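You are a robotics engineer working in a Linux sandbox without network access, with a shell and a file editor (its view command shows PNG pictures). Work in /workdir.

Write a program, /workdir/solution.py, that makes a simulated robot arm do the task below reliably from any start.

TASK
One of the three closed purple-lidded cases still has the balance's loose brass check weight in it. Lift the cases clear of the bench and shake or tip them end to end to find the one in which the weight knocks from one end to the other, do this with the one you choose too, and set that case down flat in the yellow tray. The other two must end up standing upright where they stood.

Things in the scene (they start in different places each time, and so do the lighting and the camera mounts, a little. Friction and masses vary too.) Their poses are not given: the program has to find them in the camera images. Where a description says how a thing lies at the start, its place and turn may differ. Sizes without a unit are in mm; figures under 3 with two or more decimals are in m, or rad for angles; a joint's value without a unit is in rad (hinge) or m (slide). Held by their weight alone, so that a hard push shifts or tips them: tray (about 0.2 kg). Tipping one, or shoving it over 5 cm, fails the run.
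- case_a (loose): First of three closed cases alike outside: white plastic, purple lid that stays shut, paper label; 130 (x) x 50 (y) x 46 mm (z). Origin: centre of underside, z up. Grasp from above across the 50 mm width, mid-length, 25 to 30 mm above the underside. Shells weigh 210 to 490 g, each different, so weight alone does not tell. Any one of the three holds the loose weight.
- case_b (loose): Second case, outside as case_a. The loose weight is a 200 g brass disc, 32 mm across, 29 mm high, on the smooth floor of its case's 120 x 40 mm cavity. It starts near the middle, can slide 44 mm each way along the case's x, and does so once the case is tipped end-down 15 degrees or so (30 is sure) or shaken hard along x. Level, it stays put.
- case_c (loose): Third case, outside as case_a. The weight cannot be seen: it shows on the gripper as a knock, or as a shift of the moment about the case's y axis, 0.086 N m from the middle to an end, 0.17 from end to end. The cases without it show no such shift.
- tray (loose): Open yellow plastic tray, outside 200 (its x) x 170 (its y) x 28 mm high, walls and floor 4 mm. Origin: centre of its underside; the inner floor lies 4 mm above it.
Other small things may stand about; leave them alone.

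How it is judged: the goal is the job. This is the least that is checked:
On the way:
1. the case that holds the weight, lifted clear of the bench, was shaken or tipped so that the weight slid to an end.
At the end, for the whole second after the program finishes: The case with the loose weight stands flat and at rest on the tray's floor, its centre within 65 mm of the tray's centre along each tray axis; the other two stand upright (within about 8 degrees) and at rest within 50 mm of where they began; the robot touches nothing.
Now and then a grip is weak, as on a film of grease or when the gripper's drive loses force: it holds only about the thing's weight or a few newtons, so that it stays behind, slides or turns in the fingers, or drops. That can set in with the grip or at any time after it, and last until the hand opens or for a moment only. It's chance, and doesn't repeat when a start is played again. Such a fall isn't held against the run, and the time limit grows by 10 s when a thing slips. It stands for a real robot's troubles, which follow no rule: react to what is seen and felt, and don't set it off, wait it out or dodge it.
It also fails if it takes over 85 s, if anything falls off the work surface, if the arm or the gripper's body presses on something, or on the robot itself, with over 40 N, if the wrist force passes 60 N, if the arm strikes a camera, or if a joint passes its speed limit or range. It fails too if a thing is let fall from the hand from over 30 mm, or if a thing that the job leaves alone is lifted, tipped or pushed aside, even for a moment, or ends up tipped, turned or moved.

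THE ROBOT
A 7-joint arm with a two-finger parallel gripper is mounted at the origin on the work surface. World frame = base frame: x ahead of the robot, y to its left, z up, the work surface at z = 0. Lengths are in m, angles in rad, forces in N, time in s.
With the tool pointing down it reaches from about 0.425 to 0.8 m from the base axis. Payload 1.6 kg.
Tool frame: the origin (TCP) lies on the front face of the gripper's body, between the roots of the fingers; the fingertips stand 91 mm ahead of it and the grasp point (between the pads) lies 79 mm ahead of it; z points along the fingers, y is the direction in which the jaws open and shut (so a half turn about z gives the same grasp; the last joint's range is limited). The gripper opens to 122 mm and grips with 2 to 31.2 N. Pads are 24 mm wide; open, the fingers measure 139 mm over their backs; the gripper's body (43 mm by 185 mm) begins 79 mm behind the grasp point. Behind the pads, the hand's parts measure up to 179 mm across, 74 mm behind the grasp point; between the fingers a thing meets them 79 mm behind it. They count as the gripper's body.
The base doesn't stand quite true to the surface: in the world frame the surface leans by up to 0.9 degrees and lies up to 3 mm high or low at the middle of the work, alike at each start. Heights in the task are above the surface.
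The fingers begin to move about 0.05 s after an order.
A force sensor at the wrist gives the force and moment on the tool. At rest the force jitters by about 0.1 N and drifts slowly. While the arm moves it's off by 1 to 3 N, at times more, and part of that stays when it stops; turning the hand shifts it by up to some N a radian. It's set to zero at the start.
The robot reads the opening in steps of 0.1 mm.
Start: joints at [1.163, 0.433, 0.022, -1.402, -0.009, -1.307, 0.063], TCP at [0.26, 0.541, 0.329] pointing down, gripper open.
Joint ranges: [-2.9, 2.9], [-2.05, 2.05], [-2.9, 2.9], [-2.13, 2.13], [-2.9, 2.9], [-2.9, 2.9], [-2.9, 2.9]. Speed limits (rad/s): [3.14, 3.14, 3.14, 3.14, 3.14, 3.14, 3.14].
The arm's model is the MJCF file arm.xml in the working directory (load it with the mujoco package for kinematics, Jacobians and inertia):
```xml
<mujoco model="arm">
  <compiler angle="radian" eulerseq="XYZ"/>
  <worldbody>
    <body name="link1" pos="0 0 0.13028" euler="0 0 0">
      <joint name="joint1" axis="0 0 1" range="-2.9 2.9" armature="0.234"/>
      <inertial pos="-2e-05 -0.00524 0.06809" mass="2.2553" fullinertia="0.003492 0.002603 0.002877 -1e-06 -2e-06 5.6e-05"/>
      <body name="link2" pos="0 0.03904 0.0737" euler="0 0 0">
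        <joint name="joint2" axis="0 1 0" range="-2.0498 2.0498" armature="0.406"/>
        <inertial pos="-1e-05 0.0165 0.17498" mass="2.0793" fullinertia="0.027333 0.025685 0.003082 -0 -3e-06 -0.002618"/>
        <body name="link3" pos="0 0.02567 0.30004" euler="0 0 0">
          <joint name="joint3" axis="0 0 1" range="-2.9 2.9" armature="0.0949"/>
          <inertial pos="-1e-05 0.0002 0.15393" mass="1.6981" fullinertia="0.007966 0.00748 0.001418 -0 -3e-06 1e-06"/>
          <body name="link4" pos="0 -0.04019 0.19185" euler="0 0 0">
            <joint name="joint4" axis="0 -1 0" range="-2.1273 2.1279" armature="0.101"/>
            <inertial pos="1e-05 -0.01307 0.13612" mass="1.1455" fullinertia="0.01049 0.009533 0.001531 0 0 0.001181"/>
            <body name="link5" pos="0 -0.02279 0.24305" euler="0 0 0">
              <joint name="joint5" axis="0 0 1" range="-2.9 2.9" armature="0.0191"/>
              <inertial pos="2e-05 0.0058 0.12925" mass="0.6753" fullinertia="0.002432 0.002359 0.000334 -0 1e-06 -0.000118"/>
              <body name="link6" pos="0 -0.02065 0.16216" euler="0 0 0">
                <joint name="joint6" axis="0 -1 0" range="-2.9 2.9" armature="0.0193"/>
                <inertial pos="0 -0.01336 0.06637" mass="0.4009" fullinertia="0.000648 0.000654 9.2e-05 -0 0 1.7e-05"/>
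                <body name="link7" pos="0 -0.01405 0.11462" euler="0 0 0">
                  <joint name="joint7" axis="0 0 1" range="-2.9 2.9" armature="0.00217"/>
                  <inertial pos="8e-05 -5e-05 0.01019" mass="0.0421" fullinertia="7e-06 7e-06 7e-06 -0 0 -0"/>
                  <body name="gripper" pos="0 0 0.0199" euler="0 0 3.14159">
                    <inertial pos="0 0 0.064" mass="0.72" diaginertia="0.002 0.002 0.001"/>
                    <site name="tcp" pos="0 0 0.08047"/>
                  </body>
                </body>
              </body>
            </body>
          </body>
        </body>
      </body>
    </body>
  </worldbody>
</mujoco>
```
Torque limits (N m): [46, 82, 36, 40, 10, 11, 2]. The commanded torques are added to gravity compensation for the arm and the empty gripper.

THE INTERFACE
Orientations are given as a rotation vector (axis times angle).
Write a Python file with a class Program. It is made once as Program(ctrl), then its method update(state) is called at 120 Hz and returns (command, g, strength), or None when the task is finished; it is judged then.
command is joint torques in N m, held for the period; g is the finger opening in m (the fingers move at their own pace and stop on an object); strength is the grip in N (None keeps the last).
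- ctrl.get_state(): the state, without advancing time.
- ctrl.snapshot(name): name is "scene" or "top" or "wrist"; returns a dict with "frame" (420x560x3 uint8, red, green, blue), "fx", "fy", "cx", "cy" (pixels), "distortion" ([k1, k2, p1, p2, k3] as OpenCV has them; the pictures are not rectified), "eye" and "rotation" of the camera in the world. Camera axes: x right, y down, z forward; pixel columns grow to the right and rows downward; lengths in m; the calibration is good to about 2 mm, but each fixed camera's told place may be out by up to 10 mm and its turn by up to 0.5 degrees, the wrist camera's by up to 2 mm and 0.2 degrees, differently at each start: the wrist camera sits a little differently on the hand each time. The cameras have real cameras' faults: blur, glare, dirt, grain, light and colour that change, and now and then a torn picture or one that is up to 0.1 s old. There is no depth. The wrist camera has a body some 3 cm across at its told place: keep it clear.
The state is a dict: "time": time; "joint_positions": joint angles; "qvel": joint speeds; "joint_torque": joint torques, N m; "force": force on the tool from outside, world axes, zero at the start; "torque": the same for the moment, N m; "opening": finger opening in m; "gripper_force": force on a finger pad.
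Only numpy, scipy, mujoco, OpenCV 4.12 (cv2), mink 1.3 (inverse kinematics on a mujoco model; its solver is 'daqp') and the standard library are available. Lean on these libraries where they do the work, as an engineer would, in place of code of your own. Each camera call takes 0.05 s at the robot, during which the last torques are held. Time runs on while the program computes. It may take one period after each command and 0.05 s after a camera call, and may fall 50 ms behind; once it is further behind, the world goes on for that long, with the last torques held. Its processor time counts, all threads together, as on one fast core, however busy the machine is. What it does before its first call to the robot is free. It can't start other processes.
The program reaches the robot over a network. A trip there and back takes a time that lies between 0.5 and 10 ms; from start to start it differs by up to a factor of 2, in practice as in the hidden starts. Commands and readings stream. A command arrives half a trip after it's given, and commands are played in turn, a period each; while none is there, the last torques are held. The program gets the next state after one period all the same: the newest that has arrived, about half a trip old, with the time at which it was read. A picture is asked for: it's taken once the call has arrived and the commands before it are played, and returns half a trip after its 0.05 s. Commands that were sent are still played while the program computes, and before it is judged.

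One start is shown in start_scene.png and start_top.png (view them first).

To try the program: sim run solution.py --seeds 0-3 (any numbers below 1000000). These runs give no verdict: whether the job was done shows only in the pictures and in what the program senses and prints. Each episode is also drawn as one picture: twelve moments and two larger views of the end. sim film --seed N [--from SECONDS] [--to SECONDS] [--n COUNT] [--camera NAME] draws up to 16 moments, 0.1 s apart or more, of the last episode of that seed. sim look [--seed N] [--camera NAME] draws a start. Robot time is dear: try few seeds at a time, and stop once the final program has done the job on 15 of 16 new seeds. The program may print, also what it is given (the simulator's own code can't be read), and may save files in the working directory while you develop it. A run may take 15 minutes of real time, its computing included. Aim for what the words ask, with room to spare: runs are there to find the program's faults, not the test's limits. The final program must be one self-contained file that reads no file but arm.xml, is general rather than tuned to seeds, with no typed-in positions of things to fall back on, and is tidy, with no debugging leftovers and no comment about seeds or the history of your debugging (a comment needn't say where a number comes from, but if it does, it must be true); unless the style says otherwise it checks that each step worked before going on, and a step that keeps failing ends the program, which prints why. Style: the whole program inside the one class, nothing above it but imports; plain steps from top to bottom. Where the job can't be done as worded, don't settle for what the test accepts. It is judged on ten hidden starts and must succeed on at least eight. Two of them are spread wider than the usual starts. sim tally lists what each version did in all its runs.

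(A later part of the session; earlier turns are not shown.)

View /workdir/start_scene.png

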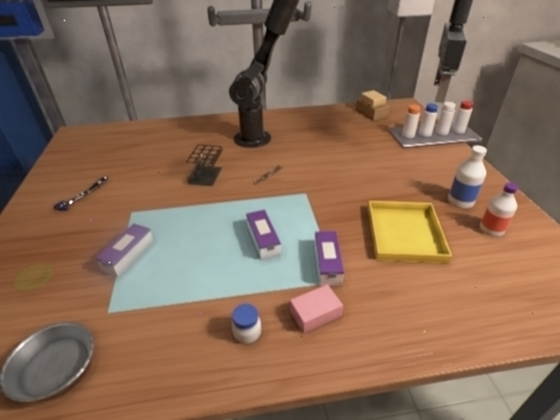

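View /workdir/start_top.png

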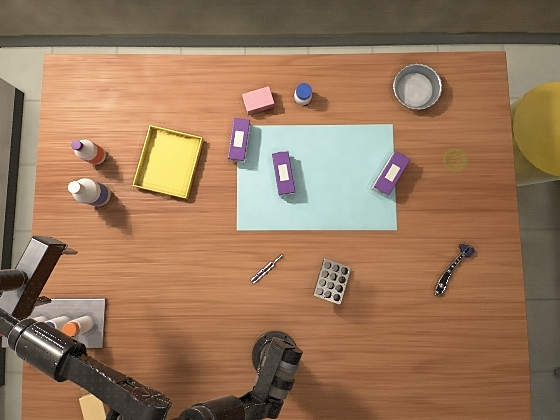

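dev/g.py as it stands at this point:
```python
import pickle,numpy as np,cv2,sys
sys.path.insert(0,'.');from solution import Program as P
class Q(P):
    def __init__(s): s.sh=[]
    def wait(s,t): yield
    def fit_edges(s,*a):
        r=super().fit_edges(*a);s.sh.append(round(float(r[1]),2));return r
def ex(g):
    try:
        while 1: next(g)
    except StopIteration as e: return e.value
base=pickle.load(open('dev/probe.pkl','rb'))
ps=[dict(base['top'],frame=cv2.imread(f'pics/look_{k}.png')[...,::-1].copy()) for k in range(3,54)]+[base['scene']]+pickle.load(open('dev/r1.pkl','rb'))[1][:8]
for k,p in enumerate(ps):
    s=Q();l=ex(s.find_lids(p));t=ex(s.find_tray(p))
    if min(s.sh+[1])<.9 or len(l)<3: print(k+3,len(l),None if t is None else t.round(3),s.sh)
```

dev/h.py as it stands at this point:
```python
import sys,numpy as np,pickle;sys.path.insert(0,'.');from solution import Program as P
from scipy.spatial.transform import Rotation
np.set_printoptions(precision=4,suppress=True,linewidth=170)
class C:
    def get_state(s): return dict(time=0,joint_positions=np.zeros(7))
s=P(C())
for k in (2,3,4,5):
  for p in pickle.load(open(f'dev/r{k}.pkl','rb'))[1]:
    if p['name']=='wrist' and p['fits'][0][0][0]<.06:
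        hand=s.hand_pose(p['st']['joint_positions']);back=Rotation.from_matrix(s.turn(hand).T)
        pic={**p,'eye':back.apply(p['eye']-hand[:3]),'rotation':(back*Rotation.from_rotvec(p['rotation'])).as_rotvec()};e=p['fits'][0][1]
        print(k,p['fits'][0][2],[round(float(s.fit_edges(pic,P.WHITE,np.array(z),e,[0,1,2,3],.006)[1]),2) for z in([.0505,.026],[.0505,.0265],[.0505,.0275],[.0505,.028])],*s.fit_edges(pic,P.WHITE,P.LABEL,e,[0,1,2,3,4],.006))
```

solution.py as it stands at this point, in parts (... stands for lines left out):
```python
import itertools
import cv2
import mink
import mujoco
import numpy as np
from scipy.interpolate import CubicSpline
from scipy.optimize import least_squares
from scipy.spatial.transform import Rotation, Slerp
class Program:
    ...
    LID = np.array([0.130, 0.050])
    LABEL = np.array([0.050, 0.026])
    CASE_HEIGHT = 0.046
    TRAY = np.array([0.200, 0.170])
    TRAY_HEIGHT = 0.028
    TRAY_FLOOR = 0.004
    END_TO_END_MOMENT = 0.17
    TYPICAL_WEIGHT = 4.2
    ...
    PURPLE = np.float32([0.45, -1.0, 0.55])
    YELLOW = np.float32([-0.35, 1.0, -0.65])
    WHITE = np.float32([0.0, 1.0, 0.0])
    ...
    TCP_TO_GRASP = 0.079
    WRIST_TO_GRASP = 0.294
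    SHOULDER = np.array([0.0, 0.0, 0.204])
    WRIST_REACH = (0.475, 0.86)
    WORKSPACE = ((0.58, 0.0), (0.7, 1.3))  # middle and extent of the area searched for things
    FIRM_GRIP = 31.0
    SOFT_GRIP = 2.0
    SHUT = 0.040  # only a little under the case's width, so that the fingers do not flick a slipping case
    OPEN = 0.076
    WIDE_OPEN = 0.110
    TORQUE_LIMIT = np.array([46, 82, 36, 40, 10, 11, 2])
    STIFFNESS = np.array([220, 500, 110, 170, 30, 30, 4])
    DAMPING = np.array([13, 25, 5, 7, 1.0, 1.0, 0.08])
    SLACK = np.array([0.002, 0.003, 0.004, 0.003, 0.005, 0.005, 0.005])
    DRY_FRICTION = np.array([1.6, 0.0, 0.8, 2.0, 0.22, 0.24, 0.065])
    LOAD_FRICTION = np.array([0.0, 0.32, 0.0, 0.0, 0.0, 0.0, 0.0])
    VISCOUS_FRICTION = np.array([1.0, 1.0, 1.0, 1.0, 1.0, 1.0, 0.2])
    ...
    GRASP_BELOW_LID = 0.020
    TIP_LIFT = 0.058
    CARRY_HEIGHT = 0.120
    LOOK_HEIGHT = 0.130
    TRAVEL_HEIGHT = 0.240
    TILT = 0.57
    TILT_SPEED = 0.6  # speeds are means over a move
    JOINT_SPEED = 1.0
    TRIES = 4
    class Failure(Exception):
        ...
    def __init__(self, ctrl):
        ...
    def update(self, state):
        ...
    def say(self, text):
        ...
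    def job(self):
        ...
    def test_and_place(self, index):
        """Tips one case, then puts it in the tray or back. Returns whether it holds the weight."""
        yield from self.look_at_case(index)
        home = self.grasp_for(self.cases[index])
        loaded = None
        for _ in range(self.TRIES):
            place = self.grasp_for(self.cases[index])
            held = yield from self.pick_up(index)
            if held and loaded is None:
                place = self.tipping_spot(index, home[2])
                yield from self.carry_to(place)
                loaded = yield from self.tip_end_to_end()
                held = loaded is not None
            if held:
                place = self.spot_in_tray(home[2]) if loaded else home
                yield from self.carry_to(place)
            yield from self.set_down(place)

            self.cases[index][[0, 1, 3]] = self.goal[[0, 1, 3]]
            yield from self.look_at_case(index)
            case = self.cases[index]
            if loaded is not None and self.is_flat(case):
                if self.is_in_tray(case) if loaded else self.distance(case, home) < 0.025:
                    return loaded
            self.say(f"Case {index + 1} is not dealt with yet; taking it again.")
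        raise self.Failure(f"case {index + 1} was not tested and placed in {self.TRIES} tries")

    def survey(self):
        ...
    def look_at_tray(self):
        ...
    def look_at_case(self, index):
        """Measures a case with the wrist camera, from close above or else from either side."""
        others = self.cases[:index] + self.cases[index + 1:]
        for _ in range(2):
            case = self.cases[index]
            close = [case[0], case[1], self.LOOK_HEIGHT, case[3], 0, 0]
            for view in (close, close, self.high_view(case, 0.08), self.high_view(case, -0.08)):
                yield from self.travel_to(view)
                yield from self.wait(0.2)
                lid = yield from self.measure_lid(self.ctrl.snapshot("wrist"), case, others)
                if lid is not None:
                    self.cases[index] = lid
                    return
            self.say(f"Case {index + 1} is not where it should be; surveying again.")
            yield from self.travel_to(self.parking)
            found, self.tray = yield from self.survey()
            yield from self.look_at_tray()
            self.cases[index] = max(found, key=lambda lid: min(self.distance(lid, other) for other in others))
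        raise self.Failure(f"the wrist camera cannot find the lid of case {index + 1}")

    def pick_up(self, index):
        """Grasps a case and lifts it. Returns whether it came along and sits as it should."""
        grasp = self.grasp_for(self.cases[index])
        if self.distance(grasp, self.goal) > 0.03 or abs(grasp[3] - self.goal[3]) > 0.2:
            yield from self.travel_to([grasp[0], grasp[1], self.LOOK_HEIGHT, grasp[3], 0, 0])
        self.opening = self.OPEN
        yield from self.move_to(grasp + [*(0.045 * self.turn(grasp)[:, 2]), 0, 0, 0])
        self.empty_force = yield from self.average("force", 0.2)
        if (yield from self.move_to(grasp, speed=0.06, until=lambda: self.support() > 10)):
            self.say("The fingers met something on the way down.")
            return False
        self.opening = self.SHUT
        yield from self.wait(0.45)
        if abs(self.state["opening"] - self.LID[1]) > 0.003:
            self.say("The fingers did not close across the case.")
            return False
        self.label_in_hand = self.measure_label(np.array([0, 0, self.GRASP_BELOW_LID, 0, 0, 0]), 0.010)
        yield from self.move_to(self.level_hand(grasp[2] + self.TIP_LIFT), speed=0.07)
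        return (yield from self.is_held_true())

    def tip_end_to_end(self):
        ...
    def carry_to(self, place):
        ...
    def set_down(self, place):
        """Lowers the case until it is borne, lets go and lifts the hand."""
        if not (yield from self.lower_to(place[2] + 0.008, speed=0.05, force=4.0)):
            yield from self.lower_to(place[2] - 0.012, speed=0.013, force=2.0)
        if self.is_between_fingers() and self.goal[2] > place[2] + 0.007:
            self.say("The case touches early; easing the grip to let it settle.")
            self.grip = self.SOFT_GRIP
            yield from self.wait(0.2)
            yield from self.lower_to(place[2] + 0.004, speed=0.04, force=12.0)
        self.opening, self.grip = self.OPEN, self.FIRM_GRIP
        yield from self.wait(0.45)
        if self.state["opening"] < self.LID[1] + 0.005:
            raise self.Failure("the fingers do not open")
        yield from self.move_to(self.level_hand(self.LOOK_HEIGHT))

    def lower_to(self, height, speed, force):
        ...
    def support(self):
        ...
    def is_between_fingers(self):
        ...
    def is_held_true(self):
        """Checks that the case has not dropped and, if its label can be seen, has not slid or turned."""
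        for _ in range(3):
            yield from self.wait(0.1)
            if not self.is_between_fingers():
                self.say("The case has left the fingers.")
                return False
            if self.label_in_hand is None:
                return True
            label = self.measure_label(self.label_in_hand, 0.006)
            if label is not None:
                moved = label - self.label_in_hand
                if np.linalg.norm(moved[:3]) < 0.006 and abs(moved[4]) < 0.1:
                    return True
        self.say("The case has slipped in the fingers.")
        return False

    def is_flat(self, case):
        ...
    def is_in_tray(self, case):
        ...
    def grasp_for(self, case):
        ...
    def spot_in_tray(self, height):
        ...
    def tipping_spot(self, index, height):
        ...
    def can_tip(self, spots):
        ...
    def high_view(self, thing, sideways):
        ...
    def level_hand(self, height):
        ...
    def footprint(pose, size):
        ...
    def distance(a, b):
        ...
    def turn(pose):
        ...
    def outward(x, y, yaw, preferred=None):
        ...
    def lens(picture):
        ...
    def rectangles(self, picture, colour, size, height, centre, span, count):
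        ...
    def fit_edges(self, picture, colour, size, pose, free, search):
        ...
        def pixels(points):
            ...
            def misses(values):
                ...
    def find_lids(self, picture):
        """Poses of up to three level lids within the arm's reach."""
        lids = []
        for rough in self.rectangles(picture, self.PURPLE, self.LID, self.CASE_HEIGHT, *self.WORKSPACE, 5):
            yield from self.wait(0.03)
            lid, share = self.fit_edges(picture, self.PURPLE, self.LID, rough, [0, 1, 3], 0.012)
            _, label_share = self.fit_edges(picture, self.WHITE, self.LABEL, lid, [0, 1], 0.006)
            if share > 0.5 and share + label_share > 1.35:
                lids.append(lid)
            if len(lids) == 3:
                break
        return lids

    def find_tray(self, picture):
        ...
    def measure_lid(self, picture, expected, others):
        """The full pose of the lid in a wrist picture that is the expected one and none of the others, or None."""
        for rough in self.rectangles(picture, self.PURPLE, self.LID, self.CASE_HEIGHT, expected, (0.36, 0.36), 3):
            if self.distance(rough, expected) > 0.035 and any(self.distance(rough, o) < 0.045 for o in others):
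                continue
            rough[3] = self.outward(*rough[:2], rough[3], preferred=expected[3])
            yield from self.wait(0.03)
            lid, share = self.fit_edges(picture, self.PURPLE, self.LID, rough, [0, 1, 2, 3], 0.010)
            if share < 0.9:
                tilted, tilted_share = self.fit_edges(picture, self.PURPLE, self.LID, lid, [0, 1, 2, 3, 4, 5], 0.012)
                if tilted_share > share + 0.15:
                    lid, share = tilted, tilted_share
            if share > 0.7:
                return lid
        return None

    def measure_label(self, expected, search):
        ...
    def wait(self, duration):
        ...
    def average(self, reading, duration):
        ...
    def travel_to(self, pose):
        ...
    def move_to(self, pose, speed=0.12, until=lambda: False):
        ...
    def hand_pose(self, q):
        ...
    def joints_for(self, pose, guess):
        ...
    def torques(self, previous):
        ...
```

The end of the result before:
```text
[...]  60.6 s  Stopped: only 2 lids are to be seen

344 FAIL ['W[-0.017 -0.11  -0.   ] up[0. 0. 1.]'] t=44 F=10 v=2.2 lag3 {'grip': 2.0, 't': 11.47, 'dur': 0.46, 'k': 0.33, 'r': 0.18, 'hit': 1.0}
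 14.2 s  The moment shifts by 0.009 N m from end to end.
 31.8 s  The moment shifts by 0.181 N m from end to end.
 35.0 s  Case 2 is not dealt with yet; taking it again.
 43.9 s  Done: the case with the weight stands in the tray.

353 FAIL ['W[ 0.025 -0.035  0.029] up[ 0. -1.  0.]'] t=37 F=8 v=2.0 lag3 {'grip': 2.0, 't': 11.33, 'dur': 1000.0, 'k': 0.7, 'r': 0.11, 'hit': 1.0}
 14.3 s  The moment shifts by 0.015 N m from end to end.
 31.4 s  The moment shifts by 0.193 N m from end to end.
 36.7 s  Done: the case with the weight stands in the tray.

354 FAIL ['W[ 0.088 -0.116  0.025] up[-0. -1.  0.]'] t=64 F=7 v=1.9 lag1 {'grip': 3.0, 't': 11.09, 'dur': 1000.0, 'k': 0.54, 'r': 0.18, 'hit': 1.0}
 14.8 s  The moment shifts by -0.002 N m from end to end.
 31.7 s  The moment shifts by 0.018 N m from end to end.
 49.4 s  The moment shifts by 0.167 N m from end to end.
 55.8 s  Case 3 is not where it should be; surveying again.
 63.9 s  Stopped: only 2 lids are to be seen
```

```bash
cd /workdir; export OMP_NUM_THREADS=1 OPENBLAS_NUM_THREADS=1; python - <<'E'
s=open('solution.py').read()
def rep(a,b):
    global s
    assert a in s,a
    s=s.replace(a,b)
rep('''            _, label_share = self.fit_edges(picture, self.WHITE, self.LABEL, lid, [0, 1], 0.006)
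            if share > 0.5 and share + label_share > 1.35:''','''            if share > 0.55 and self.has_label(picture, lid):''')
rep('''            if share > 0.7:
                return lid
        return None
''','''            if share > 0.7 and self.has_label(picture, lid):
                return lid
        return None

    def has_label(self, picture, lid):
        return self.fit_edges(picture, self.WHITE, self.LABEL, lid, [0, 1], 0.006)[1] > 0.65
''')
rep('''            case = self.cases[index]
            if loaded is not None and self.is_flat(case):
                if self.is_in_tray(case) if loaded else self.distance(case, home) < 0.025:
                    return loaded
''','''            case = self.cases[index]
            if loaded:
                yield from self.look_at_tray()
                if self.is_flat(case) and self.is_in_tray(case):
                    return True
            elif loaded is not None and self.is_flat(case) and self.distance(case, home) < 0.025:
                return False
''')
rep('''                self.say("The case has left the fingers.")
''','')
rep('''        self.opening, self.grip = self.OPEN, self.FIRM_GRIP
        yield from self.wait(0.45)''','''        if self.opening == self.SHUT and not self.is_between_fingers():
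            self.say("The case is no longer in the fingers.")
        self.opening, self.grip = self.OPEN, self.FIRM_GRIP
        yield from self.wait(0.45)''')
rep('''        if self.distance(grasp, self.goal) > 0.03 or abs(grasp[3] - self.goal[3]) > 0.2:
''','''        if self.distance(grasp, self.goal) > 0.03 or abs(grasp[3] - self.goal[3]) > 0.2:
''')
open('solution.py','w').write(s)
E
cat > dev/i.py <<'E'
import sys,pickle;exec(open('dev/g.py').read().split('base=')[0])
for k in range(1,6):
  for p in pickle.load(open(f'dev/r{k}.pkl','rb'))[1]:
    f=p.get('fits',[])
    if p['name']=='wrist' and len(f)==1 and f[0][0][0]==.13:
        s=Q();l=ex(s.measure_lid(p,f[0][1],[]));print(k,s.sh,end=' ')
        if l[2]>.051: s=Q();print('tray',ex(s.find_tray(p)),s.sh)
E
python dev/i.py; python dev/g.py | cut -c1-70; python dev/bed.py 300-359 slip rim > dev/out.txt; grep -c " ok " dev/out.txt; grep -c Done dev/out.txt;  python dev/bed.py 400-499 slip > dev/out.txt; grep -c " ok .*hit" dev/out.txt; grep -v " ok " dev/out.txt; grep -E " ok .*(F=[2-9][0-9]|t=[789][0-9])" dev/out.txt; cat solution.py
```

```text
1 [1.0, 1.0] 1 [1.0, 1.0] 1 [1.0, 1.0] 1 [0.98, 1.0] tray [ 0.43925762  0.37136377  0.028      -0.21334249  0.          0.        ] [0.94]
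2 [1.0, 1.0] 2 [1.0, 1.0] tray [0.49581649 0.36658929 0.028      0.21977711 0.         0.        ] [0.96]
3 [1.0, 1.0] 3 [1.0, 1.0] 3 [1.0, 1.0] 3 [1.0, 1.0] 4 [1.0, 1.0] 4 [1.0, 1.0] 4 [1.0, 1.0] 4 [1.0, 1.0] 4 [1.0, 1.0] 4 [1.0, 1.0] tray [ 0.52107916  0.38578861  0.028      -0.02507305  0.          0.        ] [0.94]
5 [1.0, 1.0] 5 [1.0, 1.0] 5 [1.0, 1.0] 5 [1.0, 1.0] 5 [1.0, 1.0] 5 [1.0, 1.0] 5 [0.98, 1.0] tray [0.41313044 0.3996819  0.028      0.27287642 0.         0.        ] [0.73, 0.44, 0.48, 0.42, 0.67, 0.38, 0.71, 0.46, 0.44, 0.48, 0.4, 0.46, 0.6, 0.46, 0.42, 0.44, 0.6, 0.42]
4 0 [ 0.444  0.335  0.028 -0.217  0.     0.   ] [0.77, 0.31, 0.79, 0.3
21 3 [0.515 0.176 0.028 0.177 0.    0.   ] [1.0, 1.0, 1.0, 1.0, 1.0, 1
44 3 [ 0.479  0.366  0.028 -0.019  0.     0.   ] [1.0, 1.0, 1.0, 1.0, 
50 3 [0.477 0.26  0.028 0.192 0.    0.   ] [1.0, 1.0, 1.0, 1.0, 1.0, 1
54 3 [ 0.454  0.331  0.028 -0.123  0.     0.   ] [1.0, 1.0, 0.83, 1.0,
55 0 [ 0.428  0.367  0.028 -0.211  0.     0.   ] [0.98]
56 1 None [0.71, 1.0, 0.44, 0.38, 0.35, 0.19, 0.38, 0.44, 0.42, 0.46, 
57 0 [ 0.429  0.367  0.028 -0.198  0.     0.   ] [0.96]
58 1 None [0.71, 1.0, 0.4, 0.33, 0.35, 0.21, 0.4, 0.4, 0.4, 0.46, 0.38
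59 0 [ 0.44   0.369  0.028 -0.212  0.     0.   ] [0.5, 1.0]
60 1 [ 0.439  0.366  0.028 -0.224  0.     0.   ] [0.9, 1.0, 0.52, 0.19
61 3 None [1.0, 1.0, 0.92, 1.0, 0.96, 1.0, 0.19, 0.23, 0.31, 0.23, 0.2
62 0 [ 0.439  0.371  0.028 -0.213  0.     0.   ] [1.0]
48
0
77
425 FAIL ['W[ 0.185 -0.085  0.025] up[ 0. -1.  0.]'] t=43 F=9 v=2.2 lag3 {'grip': 2.0, 't': 8.71, 'dur': 0.3, 'k': 0.56, 'hit': 1.0}
 14.0 s  The moment shifts by -0.008 N m from end to end.
 29.0 s  The moment shifts by 0.147 N m from end to end.
 30.4 s  The case is no longer in the fingers.
 34.1 s  Case 2 is not where it should be; surveying again.
 42.3 s  Stopped: only 2 lids are to be seen

416 ok t=37 F=26 v=2.2 lag3 {'grip': 1.0, 't': 7.77, 'dur': 0.28, 'k': 0.79, 'hit': 1.0}
462 ok t=71 F=7 v=1.9 lag1 {'grip': 2.0, 't': 7.62, 'dur': 1000.0, 'k': 1.16, 'hit': 1.0}
import itertools

import cv2
import mink
import mujoco
import numpy as np
from scipy.interpolate import CubicSpline
from scipy.optimize import least_squares
from scipy.spatial.transform import Rotation, Slerp


class Program:
    """Tips the cases one by one and sets the one with the loose weight in the tray.

    The steps are generators: each `yield` lets one control period pass.
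    A pose is an array (x, y, z, yaw, pitch, roll). For a case it is that of the middle of the lid,
    for the tray that of the middle of the rim, for the hand that of the grasp point, fingers down.
    """

    # Things (m, N, N m)
    LID = np.array([0.130, 0.050])
    LABEL = np.array([0.050, 0.026])
    CASE_HEIGHT = 0.046
    TRAY = np.array([0.200, 0.170])
    TRAY_HEIGHT = 0.028
    TRAY_FLOOR = 0.004
    END_TO_END_MOMENT = 0.17
    TYPICAL_WEIGHT = 4.2

    # Weights of red, green and blue that make a colour stand out
    PURPLE = np.float32([0.45, -1.0, 0.55])
    YELLOW = np.float32([-0.35, 1.0, -0.65])
    WHITE = np.float32([0.0, 1.0, 0.0])

    # Robot (m, N, N m)
    TCP_TO_GRASP = 0.079
    WRIST_TO_GRASP = 0.294
    SHOULDER = np.array([0.0, 0.0, 0.204])
    WRIST_REACH = (0.475, 0.86)
    WORKSPACE = ((0.58, 0.0), (0.7, 1.3))  # middle and extent of the area searched for things
    FIRM_GRIP = 31.0
    SOFT_GRIP = 2.0
    SHUT = 0.040  # only a little under the case's width, so that the fingers do not flick a slipping case
    OPEN = 0.076
    WIDE_OPEN = 0.110
    TORQUE_LIMIT = np.array([46, 82, 36, 40, 10, 11, 2])
    STIFFNESS = np.array([220, 500, 110, 170, 30, 30, 4])
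    DAMPING = np.array([13, 25, 5, 7, 1.0, 1.0, 0.08])
    SLACK = np.array([0.002, 0.003, 0.004, 0.003, 0.005, 0.005, 0.005])
    DRY_FRICTION = np.array([1.6, 0.0, 0.8, 2.0, 0.22, 0.24, 0.065])
    LOAD_FRICTION = np.array([0.0, 0.32, 0.0, 0.0, 0.0, 0.0, 0.0])
    VISCOUS_FRICTION = np.array([1.0, 1.0, 1.0, 1.0, 1.0, 1.0, 0.2])

    # Plan (m, rad, s); heights are those of the grasp point
    GRASP_BELOW_LID = 0.020
    TIP_LIFT = 0.058
    CARRY_HEIGHT = 0.120
    LOOK_HEIGHT = 0.130
    TRAVEL_HEIGHT = 0.240
    TILT = 0.57
    TILT_SPEED = 0.6  # speeds are means over a move
    JOINT_SPEED = 1.0
    TRIES = 4

    class Failure(Exception):
        """A step cannot be done; the message says why."""

    def __init__(self, ctrl):
        self.ctrl = ctrl
        self.model = mujoco.MjModel.from_xml_path("arm.xml")
        self.data = mujoco.MjData(self.model)
        self.configuration = mink.Configuration(self.model)
        self.tool_task = mink.FrameTask("tcp", "site", position_cost=1.0, orientation_cost=0.5)
        # Sharing sideways turns between joints 3 and 5 keeps the wrist calm when it is nearly straight.
        self.posture_task = mink.PostureTask(self.model, cost=[0, 0, 0.02, 0, 0.02, 0, 0])
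        self.posture_task.set_target(np.zeros(7))
        self.joint_limits = [mink.ConfigurationLimit(self.model, min_distance_from_limits=0.04)]

        self.state = ctrl.get_state()
        self.q_goal = np.array(self.state["joint_positions"])
        self.speed_goal = np.zeros(7)
        self.acceleration_goal = np.zeros(7)
        self.integral = np.zeros(7)
        self.play = np.zeros(7)
        self.force = np.zeros(3)
        self.opening, self.grip = self.WIDE_OPEN, self.FIRM_GRIP
        self.goal = self.parking = self.hand_pose(self.q_goal)

        self.cases, self.tray = [], None
        self.empty_force = np.zeros(3)
        self.label_in_hand = None
        self.steps = self.job()

    def update(self, state):
        previous, self.state = self.state, state
        self.force += 0.3 * (state["force"] - self.force)
        try:
            next(self.steps)
        except StopIteration:
            return None
        except self.Failure as failure:
            self.say(f"Stopped: {failure}")
            return None
        return self.torques(previous), self.opening, self.grip

    def say(self, text):
        print(f"{self.state['time']:5.1f} s  {text}")

    # ------------------------------------------------------------------ the job

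    def job(self):
        self.cases, self.tray = yield from self.survey()
        yield from self.look_at_tray()
        self.cases.sort(key=lambda case: self.distance(case, self.tray))
        for index in range(len(self.cases)):
            if (yield from self.test_and_place(index)):
                self.say("Done: the case with the weight stands in the tray.")
                return
        raise self.Failure("the weight showed in none of the cases")

    def test_and_place(self, index):
        """Tips one case, then puts it in the tray or back. Returns whether it holds the weight."""
        yield from self.look_at_case(index)
        home = self.grasp_for(self.cases[index])
        loaded = None
        for _ in range(self.TRIES):
            place = self.grasp_for(self.cases[index])
            held = yield from self.pick_up(index)
            if held and loaded is None:
                place = self.tipping_spot(index, home[2])
                yield from self.carry_to(place)
                loaded = yield from self.tip_end_to_end()
                held = loaded is not None
            if held:
                place = self.spot_in_tray(home[2]) if loaded else home
                yield from self.carry_to(place)
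            yield from self.set_down(place)

            self.cases[index][[0, 1, 3]] = self.goal[[0, 1, 3]]
            yield from self.look_at_case(index)
            case = self.cases[index]
            if loaded:
                yield from self.look_at_tray()
                if self.is_flat(case) and self.is_in_tray(case):
                    return True
            elif loaded is not None and self.is_flat(case) and self.distance(case, home) < 0.025:
                return False
            self.say(f"Case {index + 1} is not dealt with yet; taking it again.")
        raise self.Failure(f"case {index + 1} was not tested and placed in {self.TRIES} tries")

    def survey(self):
        """Finds the three cases and the tray. What glare or dirt hides from one camera, the next may show."""
        cases, tray = [], None
        views = [("top", None), ("scene", None)] * 2 + [("wrist", bearing) for bearing in (0.6, 0.2, -0.2, -0.6)]
        for camera, bearing in views:
            if bearing is not None:
                yield from self.travel_to([0.55 * np.cos(bearing), 0.55 * np.sin(bearing), 0.34, bearing, 0, 0])
            yield from self.wait(0.15)
            picture = self.ctrl.snapshot(camera)
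            for case in (yield from self.find_lids(picture)):
                if all(self.distance(case, known) > 0.045 for known in cases):
                    cases.append(case)
            if tray is None:
                tray = yield from self.find_tray(picture)
            if len(cases) >= 3 and tray is not None:
                return cases[:3], tray
        raise self.Failure("no camera shows the tray" if tray is None else f"only {len(cases)} lids are to be seen")

    def look_at_tray(self):
        """Measures the tray more closely with the wrist camera."""
        yield from self.travel_to(self.high_view(self.tray, 0.0))
        for _ in range(2):
            yield from self.wait(0.2)
            tray = yield from self.find_tray(self.ctrl.snapshot("wrist"))
            if tray is not None and self.distance(tray, self.tray) < 0.05:
                self.tray = tray
                return
        self.say("The wrist camera shows the tray badly; keeping the fixed camera's measurement.")

    def look_at_case(self, index):
        """Measures a case with the wrist camera, from close above or else from either side."""
        others = self.cases[:index] + self.cases[index + 1:]
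        for _ in range(2):
            case = self.cases[index]
            close = [case[0], case[1], self.LOOK_HEIGHT, case[3], 0, 0]
            for view in (close, close, self.high_view(case, 0.08), self.high_view(case, -0.08)):
                yield from self.travel_to(view)
                yield from self.wait(0.2)
                lid = yield from self.measure_lid(self.ctrl.snapshot("wrist"), case, others)
                if lid is not None:
                    self.cases[index] = lid
                    return
            self.say(f"Case {index + 1} is not where it should be; surveying again.")
            yield from self.travel_to(self.parking)
            found, self.tray = yield from self.survey()
            yield from self.look_at_tray()
            self.cases[index] = max(found, key=lambda lid: min(self.distance(lid, other) for other in others))
        raise self.Failure(f"the wrist camera cannot find the lid of case {index + 1}")

    def pick_up(self, index):
        """Grasps a case and lifts it. Returns whether it came along and sits as it should."""
        grasp = self.grasp_for(self.cases[index])
        if self.distance(grasp, self.goal) > 0.03 or abs(grasp[3] - self.goal[3]) > 0.2:
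            yield from self.travel_to([grasp[0], grasp[1], self.LOOK_HEIGHT, grasp[3], 0, 0])
        self.opening = self.OPEN
        yield from self.move_to(grasp + [*(0.045 * self.turn(grasp)[:, 2]), 0, 0, 0])
        self.empty_force = yield from self.average("force", 0.2)
        if (yield from self.move_to(grasp, speed=0.06, until=lambda: self.support() > 10)):
            self.say("The fingers met something on the way down.")
            return False
        self.opening = self.SHUT
        yield from self.wait(0.45)
        if abs(self.state["opening"] - self.LID[1]) > 0.003:
            self.say("The fingers did not close across the case.")
            return False
        self.label_in_hand = self.measure_label(np.array([0, 0, self.GRASP_BELOW_LID, 0, 0, 0]), 0.010)
        yield from self.move_to(self.level_hand(grasp[2] + self.TIP_LIFT), speed=0.07)
        return (yield from self.is_held_true())

    def tip_end_to_end(self):
        """Tips the held case both ways. Returns whether the weight is in it, None if that is not sure."""
        level = self.goal.copy()
        for _ in range(2):
            moments = []
            for tilt in (self.TILT, -self.TILT):
                if self.is_between_fingers():
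                    yield from self.move_to(level + [0, 0, 0, 0, tilt, 0])
                    yield from self.wait(0.4)
                    yield from self.move_to(level)
                    yield from self.wait(0.15)
                moment = yield from self.average("torque", 0.4)
                moments.append(moment @ self.turn(level)[:, 1])
                if not (yield from self.is_held_true()):
                    return None
            shift = moments[0] - moments[1]
            self.say(f"The moment shifts by {shift:.3f} N m from end to end.")
            if abs(shift) < 0.4 * self.END_TO_END_MOMENT:
                return False
            if 0.65 < shift / self.END_TO_END_MOMENT < 1.7:
                return True
        return None

    def carry_to(self, place):
        """Carries the case to above a place, high over what stands about. Stops if the case drops."""
        above = place + [0, 0, self.TIP_LIFT, 0, 0, 0]
        route = [above]
        if self.distance(place, self.goal) > 0.01 or abs(place[3] - self.goal[3]) > 0.05:
            route = [self.level_hand(self.CARRY_HEIGHT), [*place[:2], self.CARRY_HEIGHT, *place[3:]], above]
        for pose in route:
            if self.is_between_fingers():
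                yield from self.move_to(pose, speed=0.18, until=lambda: not self.is_between_fingers())

    def set_down(self, place):
        """Lowers the case until it is borne, lets go and lifts the hand."""
        if not (yield from self.lower_to(place[2] + 0.008, speed=0.05, force=4.0)):
            yield from self.lower_to(place[2] - 0.012, speed=0.013, force=2.0)
        if self.is_between_fingers() and self.goal[2] > place[2] + 0.007:
            self.say("The case touches early; easing the grip to let it settle.")
            self.grip = self.SOFT_GRIP
            yield from self.wait(0.2)
            yield from self.lower_to(place[2] + 0.004, speed=0.04, force=12.0)
        if self.opening == self.SHUT and not self.is_between_fingers():
            self.say("The case is no longer in the fingers.")
        self.opening, self.grip = self.OPEN, self.FIRM_GRIP
        yield from self.wait(0.45)
        if self.state["opening"] < self.LID[1] + 0.005:
            raise self.Failure("the fingers do not open")
        yield from self.move_to(self.level_hand(self.LOOK_HEIGHT))

    def lower_to(self, height, speed, force):
        """Lowers the held case. Returns whether it came to rest on something, or dropped, on the way."""
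        for _ in range(self.TRIES):
            if not self.is_between_fingers():
                return True
< truncated lines 304-380 >
...  for tilt in (-self.TILT, 0.0, self.TILT):
            lean, rise = self.WRIST_TO_GRASP * np.sin(tilt), self.WRIST_TO_GRASP * np.cos(tilt)
            wrist = np.c_[spots[:, 0] + lean * np.cos(spots[:, 3]), spots[:, 1] + lean * np.sin(spots[:, 3]),
                          spots[:, 2] + self.TIP_LIFT + rise]
            reach = np.linalg.norm(wrist - self.SHOULDER, axis=1)
            reachable &= (reach > self.WRIST_REACH[0]) & (reach < self.WRIST_REACH[1])
        return reachable

    def high_view(self, thing, sideways):
        """A hand pose from which the wrist camera sees a thing ahead of the fingers."""
        x, y, _ = thing[:3] + self.turn(thing) @ [-0.04, sideways, 0]
        return [x, y, self.TRAVEL_HEIGHT, thing[3], 0, 0]

    def level_hand(self, height):
        return np.array([self.goal[0], self.goal[1], height, self.goal[3], 0, 0])

    @staticmethod
    def footprint(pose, size):
        return tuple(1000 * pose[:2]), tuple(1000 * size), np.degrees(pose[3])

    @staticmethod
    def distance(a, b):
        return np.hypot(a[0] - b[0], a[1] - b[1])

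    @staticmethod
    def turn(pose):
        return Rotation.from_euler("ZYX", pose[3:]).as_matrix()

    @staticmethod
    def outward(x, y, yaw, preferred=None):
        """Of the two yaws half a turn apart, the one that points away from the base; in doubt, the preferred."""
        middle = np.arctan2(y, x)
        if preferred is not None:
            middle += np.clip(preferred - middle, -0.4, 0.4)
        return middle + (yaw - middle + np.pi / 2) % np.pi - np.pi / 2

    # ------------------------------------------------------------------ seeing

    @staticmethod
    def lens(picture):
        matrix = np.array([[picture["fx"], 0, picture["cx"]], [0, picture["fy"], picture["cy"]], [0, 0, 1]])
        return matrix, np.asarray(picture["distortion"], float)

    def rectangles(self, picture, colour, size, height, centre, span, count):
        """Rough poses of the level rectangles of a size that stand out most in a colour, at both ends."""
        cell = min(size[1] / 12, 0.006)
        corner = np.array([centre[0] - span[0] / 2, centre[1] - span[1] / 2, height])
        to_camera = Rotation.from_rotvec(picture["rotation"]).as_matrix().T
        plane = to_camera @ np.c_[[cell, 0, 0], [0, cell, 0], corner - picture["eye"]]
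        maps = cv2.initUndistortRectifyMap(*self.lens(picture), np.linalg.inv(plane), np.eye(3),
                                           (int(span[0] / cell), int(span[1] / cell)), cv2.CV_32FC1)
        view = np.float32(cv2.remap(picture["frame"], *maps, cv2.INTER_LINEAR))
        view = np.clip(view @ colour / (view.max(2) + 20), -0.05, 0.25)

        half = int(np.linalg.norm(size) / cell / 2) + 3
        v, u = cell * np.mgrid[-half:half + 1, -half:half + 1]
        yaws, scores = np.radians(np.arange(0, 180, 7.5)), []
        for yaw in yaws:
            along, across = u * np.cos(yaw) + v * np.sin(yaw), v * np.cos(yaw) - u * np.sin(yaw)
            beyond = np.maximum(abs(along) - size[0] / 2, abs(across) - size[1] / 2)
            inside = (along > 0) & (beyond < 0) & (beyond > -size[1] / 4)
            outside = (along > 0) & (beyond > 0) & (beyond < 2 * cell)
            one_end = np.float32(inside / inside.sum() - outside / outside.sum())
            ends = [cv2.filter2D(view, -1, kernel) for kernel in (one_end, cv2.flip(one_end, -1))]
            scores.append(np.minimum(*ends))
        scores = np.array(scores)
        best, poses = scores.max(0), []
        for _ in range(count):
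            _, score, _, (column, row) = cv2.minMaxLoc(best)
            if score < 0.04:
                break
            x, y, _ = corner + [cell * column, cell * row, 0]
            poses.append(np.array([x, y, height, self.outward(x, y, yaws[scores[:, row, column].argmax()]), 0, 0]))
            taken = cv2.boxPoints(((column, row), tuple(1.7 * size / cell), np.degrees(poses[-1][3])))
            cv2.fillConvexPoly(best, np.int32(taken), 0)
        return poses

    def fit_edges(self, picture, colour, size, pose, free, search):
        """Fits the free parts of a rectangle's pose to the edges of a colour within `search` of it.

        Returns the pose and the share of the outline that lies on such an edge.
        """
        image = cv2.GaussianBlur(np.float32(picture["frame"]) @ colour, (0, 0), 0.8)
        to_camera = Rotation.from_rotvec(picture["rotation"]).inv()
        camera = (to_camera.as_rotvec(), -to_camera.apply(picture["eye"]), *self.lens(picture))
        along = np.linspace(-0.85, 0.85, 12)[:, None]
        sides = np.array([[1, 0, 0], [0, 1, 0], [-1, 0, 0], [0, -1, 0]])
        normals = np.repeat(sides, len(along), axis=0)
        outline = np.vstack([side + along * np.cross([0, 0, 1], side) for side in sides]) * [*size / 2, 0]
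        pose = pose.copy()

        def pixels(points):
            return cv2.projectPoints(points @ self.turn(pose).T + pose[:3], *camera)[0][:, 0]

        for reach in (search, search / 2):
            steps = np.linspace(-reach, reach, 41)
            lines = pixels((outline[:, None] + steps[:, None] * normals[:, None]).reshape(-1, 3))
            lines = lines.reshape(len(outline), len(steps), 2)
            profiles = cv2.remap(image, np.float32(lines), None, cv2.INTER_CUBIC, borderMode=cv2.BORDER_REPLICATE)
            falls = profiles[:, :-6] - profiles[:, 6:]
            edges = lines[np.arange(len(lines)), falls.argmax(1) + 3]
            clear = falls.max(1) > 2.5
            across = lines[:, -1] - lines[:, 0]
            across /= np.linalg.norm(across, axis=1, keepdims=True)

            def misses(values):
                pose[free] = values
                return np.sum((pixels(outline) - edges) * across, axis=1) * clear

            for loss in ("soft_l1", "cauchy"):
                fit = least_squares(misses, pose[free], loss=loss, x_scale="jac", max_nfev=8)
                error = misses(fit.x)
        return pose, np.mean(clear & (abs(error) < 1.5))

    def find_lids(self, picture):
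        """Poses of up to three level lids within the arm's reach."""
        lids = []
        for rough in self.rectangles(picture, self.PURPLE, self.LID, self.CASE_HEIGHT, *self.WORKSPACE, 5):
            yield from self.wait(0.03)
            lid, share = self.fit_edges(picture, self.PURPLE, self.LID, rough, [0, 1, 3], 0.012)
            if share > 0.55 and self.has_label(picture, lid):
                lids.append(lid)
            if len(lids) == 3:
                break
        return lids

    def find_tray(self, picture):
        """Pose of the tray, or None. Shadows in it mislead the rough search, so the fit starts from several poses."""
        best, best_share = None, 0.65
        for rough in self.rectangles(picture, self.YELLOW, self.TRAY, self.TRAY_HEIGHT, *self.WORKSPACE, 1):
            for dx, dy, quarter in itertools.product((0, 0.014, -0.014), (0, 0.014, -0.014), (0, np.pi / 2)):
                yield from self.wait(0.02)
                start = rough + [dx, dy, 0, 0, 0, 0]
                start[3] = self.outward(*start[:2], rough[3] + quarter)
                tray, share = self.fit_edges(picture, self.YELLOW, self.TRAY, start, [0, 1, 3], 0.012)
                if share > best_share:
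                    best, best_share = tray, share
                if share > 0.85:
                    break
        return best

    def measure_lid(self, picture, expected, others):
        """The full pose of the lid in a wrist picture that is the expected one and none of the others, or None."""
        for rough in self.rectangles(picture, self.PURPLE, self.LID, self.CASE_HEIGHT, expected, (0.36, 0.36), 3):
            if self.distance(rough, expected) > 0.035 and any(self.distance(rough, o) < 0.045 for o in others):
                continue
            rough[3] = self.outward(*rough[:2], rough[3], preferred=expected[3])
            yield from self.wait(0.03)
            lid, share = self.fit_edges(picture, self.PURPLE, self.LID, rough, [0, 1, 2, 3], 0.010)
            if share < 0.9:
                tilted, tilted_share = self.fit_edges(picture, self.PURPLE, self.LID, lid, [0, 1, 2, 3, 4, 5], 0.012)
                if tilted_share > share + 0.15:
                    lid, share = tilted, tilted_share
            if share > 0.7 and self.has_label(picture, lid):
                return lid
        return None

    def has_label(self, picture, lid):
        return self.fit_edges(picture, self.WHITE, self.LABEL, lid, [0, 1], 0.006)[1] > 0.65

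    def measure_label(self, expected, search):
        """The pose of the held case's label in the hand's frame, or None."""
        picture = self.ctrl.snapshot("wrist")
        hand = self.hand_pose(self.state["joint_positions"])
        back = Rotation.from_matrix(self.turn(hand).T)
        picture = {**picture, "eye": back.apply(picture["eye"] - hand[:3]),
                   "rotation": (back * Rotation.from_rotvec(picture["rotation"])).as_rotvec()}
        label, share = self.fit_edges(picture, self.WHITE, self.LABEL, expected, [0, 1, 2, 3, 4], search)
        return label if share > 0.7 else None

    # ------------------------------------------------------------------ moving

    def wait(self, duration):
        end = self.state["time"] + duration
        while self.state["time"] < end:
            yield

    def average(self, reading, duration):
        end, values = self.state["time"] + duration, []
        while self.state["time"] < end:
            yield
            values.append(self.state[reading])
        return np.mean(values, axis=0)

    def travel_to(self, pose):
        """Moves the empty hand; between a high and a low pose it goes across at the top, over tall things."""
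        self.opening = self.WIDE_OPEN
        if pose[2] > self.goal[2] + 0.05:
            yield from self.move_to(self.level_hand(self.TRAVEL_HEIGHT), speed=0.3)
        elif pose[2] < self.goal[2] - 0.05:
            yield from self.move_to([*pose[:2], self.TRAVEL_HEIGHT, *pose[3:]], speed=0.3)
        yield from self.move_to(pose, speed=0.3)

    def move_to(self, pose, speed=0.12, until=lambda: False):
        """Moves the hand smoothly to a pose, round the base. Returns whether `until` stopped it early."""
        start, pose = self.goal, np.array(pose, float)
        if np.abs(pose - start).max() < 1e-3:
            return False
        knots = np.linspace(0, 1, 9)
        poses = np.linspace(start, pose, len(knots))
        radii = np.linspace(np.hypot(*start[:2]), np.hypot(*pose[:2]), len(knots))
        poses[:, :2] *= (radii / np.hypot(poses[:, 0], poses[:, 1]))[:, None]
        joints = [self.q_goal]
        for waypoint in poses[1:]:
            joints.append(self.joints_for(waypoint, joints[-1]))
        path, hand_path = CubicSpline(knots, joints), CubicSpline(knots, poses)
        length = np.linalg.norm(pose[:3] - start[:3])
        duration = max(0.3, length / speed, 1.9 * np.sqrt(length), abs(pose[4] - start[4]) / self.TILT_SPEED,
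                       np.abs(path(knots, 1)).max() / self.JOINT_SPEED)
        ease = np.polynomial.Polynomial([0, 0, 0, 10, -15, 6])
        ease_rate, ease_gain = ease.deriv(1) / duration, ease.deriv(2) / duration ** 2

        yield
        begin, phase, stopped = self.state["time"], 0.0, False
        while phase < 1 and not stopped:
            phase = min(1.0, (self.state["time"] - begin) / duration)
            s, rate = ease(phase), ease_rate(phase)
            self.q_goal, self.goal = path(s), hand_path(s)
            self.speed_goal = path(s, 1) * rate
            self.acceleration_goal = path(s, 2) * rate ** 2 + path(s, 1) * ease_gain(phase)
            yield
            stopped = until()
        self.speed_goal, self.acceleration_goal = np.zeros(7), np.zeros(7)
        return stopped

    def hand_pose(self, q):
        self.data.qpos[:] = q
        mujoco.mj_kinematics(self.model, self.data)
        tool = self.data.site("tcp")
        axes = tool.xmat.reshape(3, 3)
        angles = Rotation.from_matrix(axes * [1, -1, -1]).as_euler("ZYX")
        return np.r_[tool.xpos + self.TCP_TO_GRASP * axes[:, 2], angles]

    def joints_for(self, pose, guess):
        axes = self.turn(pose) * [1, -1, -1]
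        self.tool_task.set_target(mink.SE3.from_rotation_and_translation(
            mink.SO3.from_matrix(axes), pose[:3] - self.TCP_TO_GRASP * axes[:, 2]))
        self.configuration.update(guess)
        for _ in range(15):
            step = mink.solve_ik(self.configuration, [self.tool_task, self.posture_task], 1.0, "daqp",
                                 damping=1e-5, limits=self.joint_limits)
            self.configuration.integrate_inplace(step, 1.0)
            if np.abs(step).max() < 1e-3:
                break
        if np.linalg.norm(self.tool_task.compute_error(self.configuration)[:3]) > 0.01:
            raise self.Failure(f"the arm cannot reach {np.round(pose, 3)}")
        return self.configuration.q

    def torques(self, previous):
        """Joint PID with inertia, friction and the case's weight fed forward."""
        q, speed = self.state["joint_positions"], self.state["qvel"]
        period = self.state["time"] - previous["time"]
        self.data.qpos[:], self.data.qvel[:] = q, 0
        mujoco.mj_forward(self.model, self.data)
        inertia = np.zeros((7, 7))
        mujoco.mj_fullM(self.model, self.data, inertia)
        gravity = self.data.qfrc_bias

        # Angles are read on the links, speeds on the motors, and there is backlash between them.
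        # Leaving the quick part of that play out of the error keeps the arm from rattling.
        self.play += q - previous["joint_positions"] - 0.5 * (speed + previous["qvel"]) * period
        self.play = np.clip(self.play * np.exp(-2.0 * period), -0.01, 0.01)
        error = self.q_goal - q + self.play

        # At rest a small error is left alone: integrating it would only wind up against static friction.
        slack = np.where(abs(self.speed_goal) > 0.005, 0.0, self.SLACK)
        self.integral += 3.0 * min(period, 0.02) * self.STIFFNESS * (error - np.clip(error, -slack, slack))
        self.integral = np.clip(self.integral, -0.15 * self.TORQUE_LIMIT, 0.15 * self.TORQUE_LIMIT)
        friction = ((self.DRY_FRICTION + self.LOAD_FRICTION * abs(gravity)) * np.tanh(self.speed_goal / 0.01)
                    + self.VISCOUS_FRICTION * self.speed_goal)
        jacobian = np.zeros((3, 7))
        tool = self.data.site("tcp")
        mujoco.mj_jac(self.model, self.data, jacobian, None, tool.xpos + self.TCP_TO_GRASP * tool.xmat[2::3],
                      self.model.body("gripper").id)
        load = self.TYPICAL_WEIGHT * jacobian[2] * self.is_between_fingers()
        torque = (inertia @ self.acceleration_goal + friction + load + self.STIFFNESS * error
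                  + self.DAMPING * (self.speed_goal - speed) + self.integral)
        return np.clip(torque, -0.9 * self.TORQUE_LIMIT - gravity, 0.9 * self.TORQUE_LIMIT - gravity)
```

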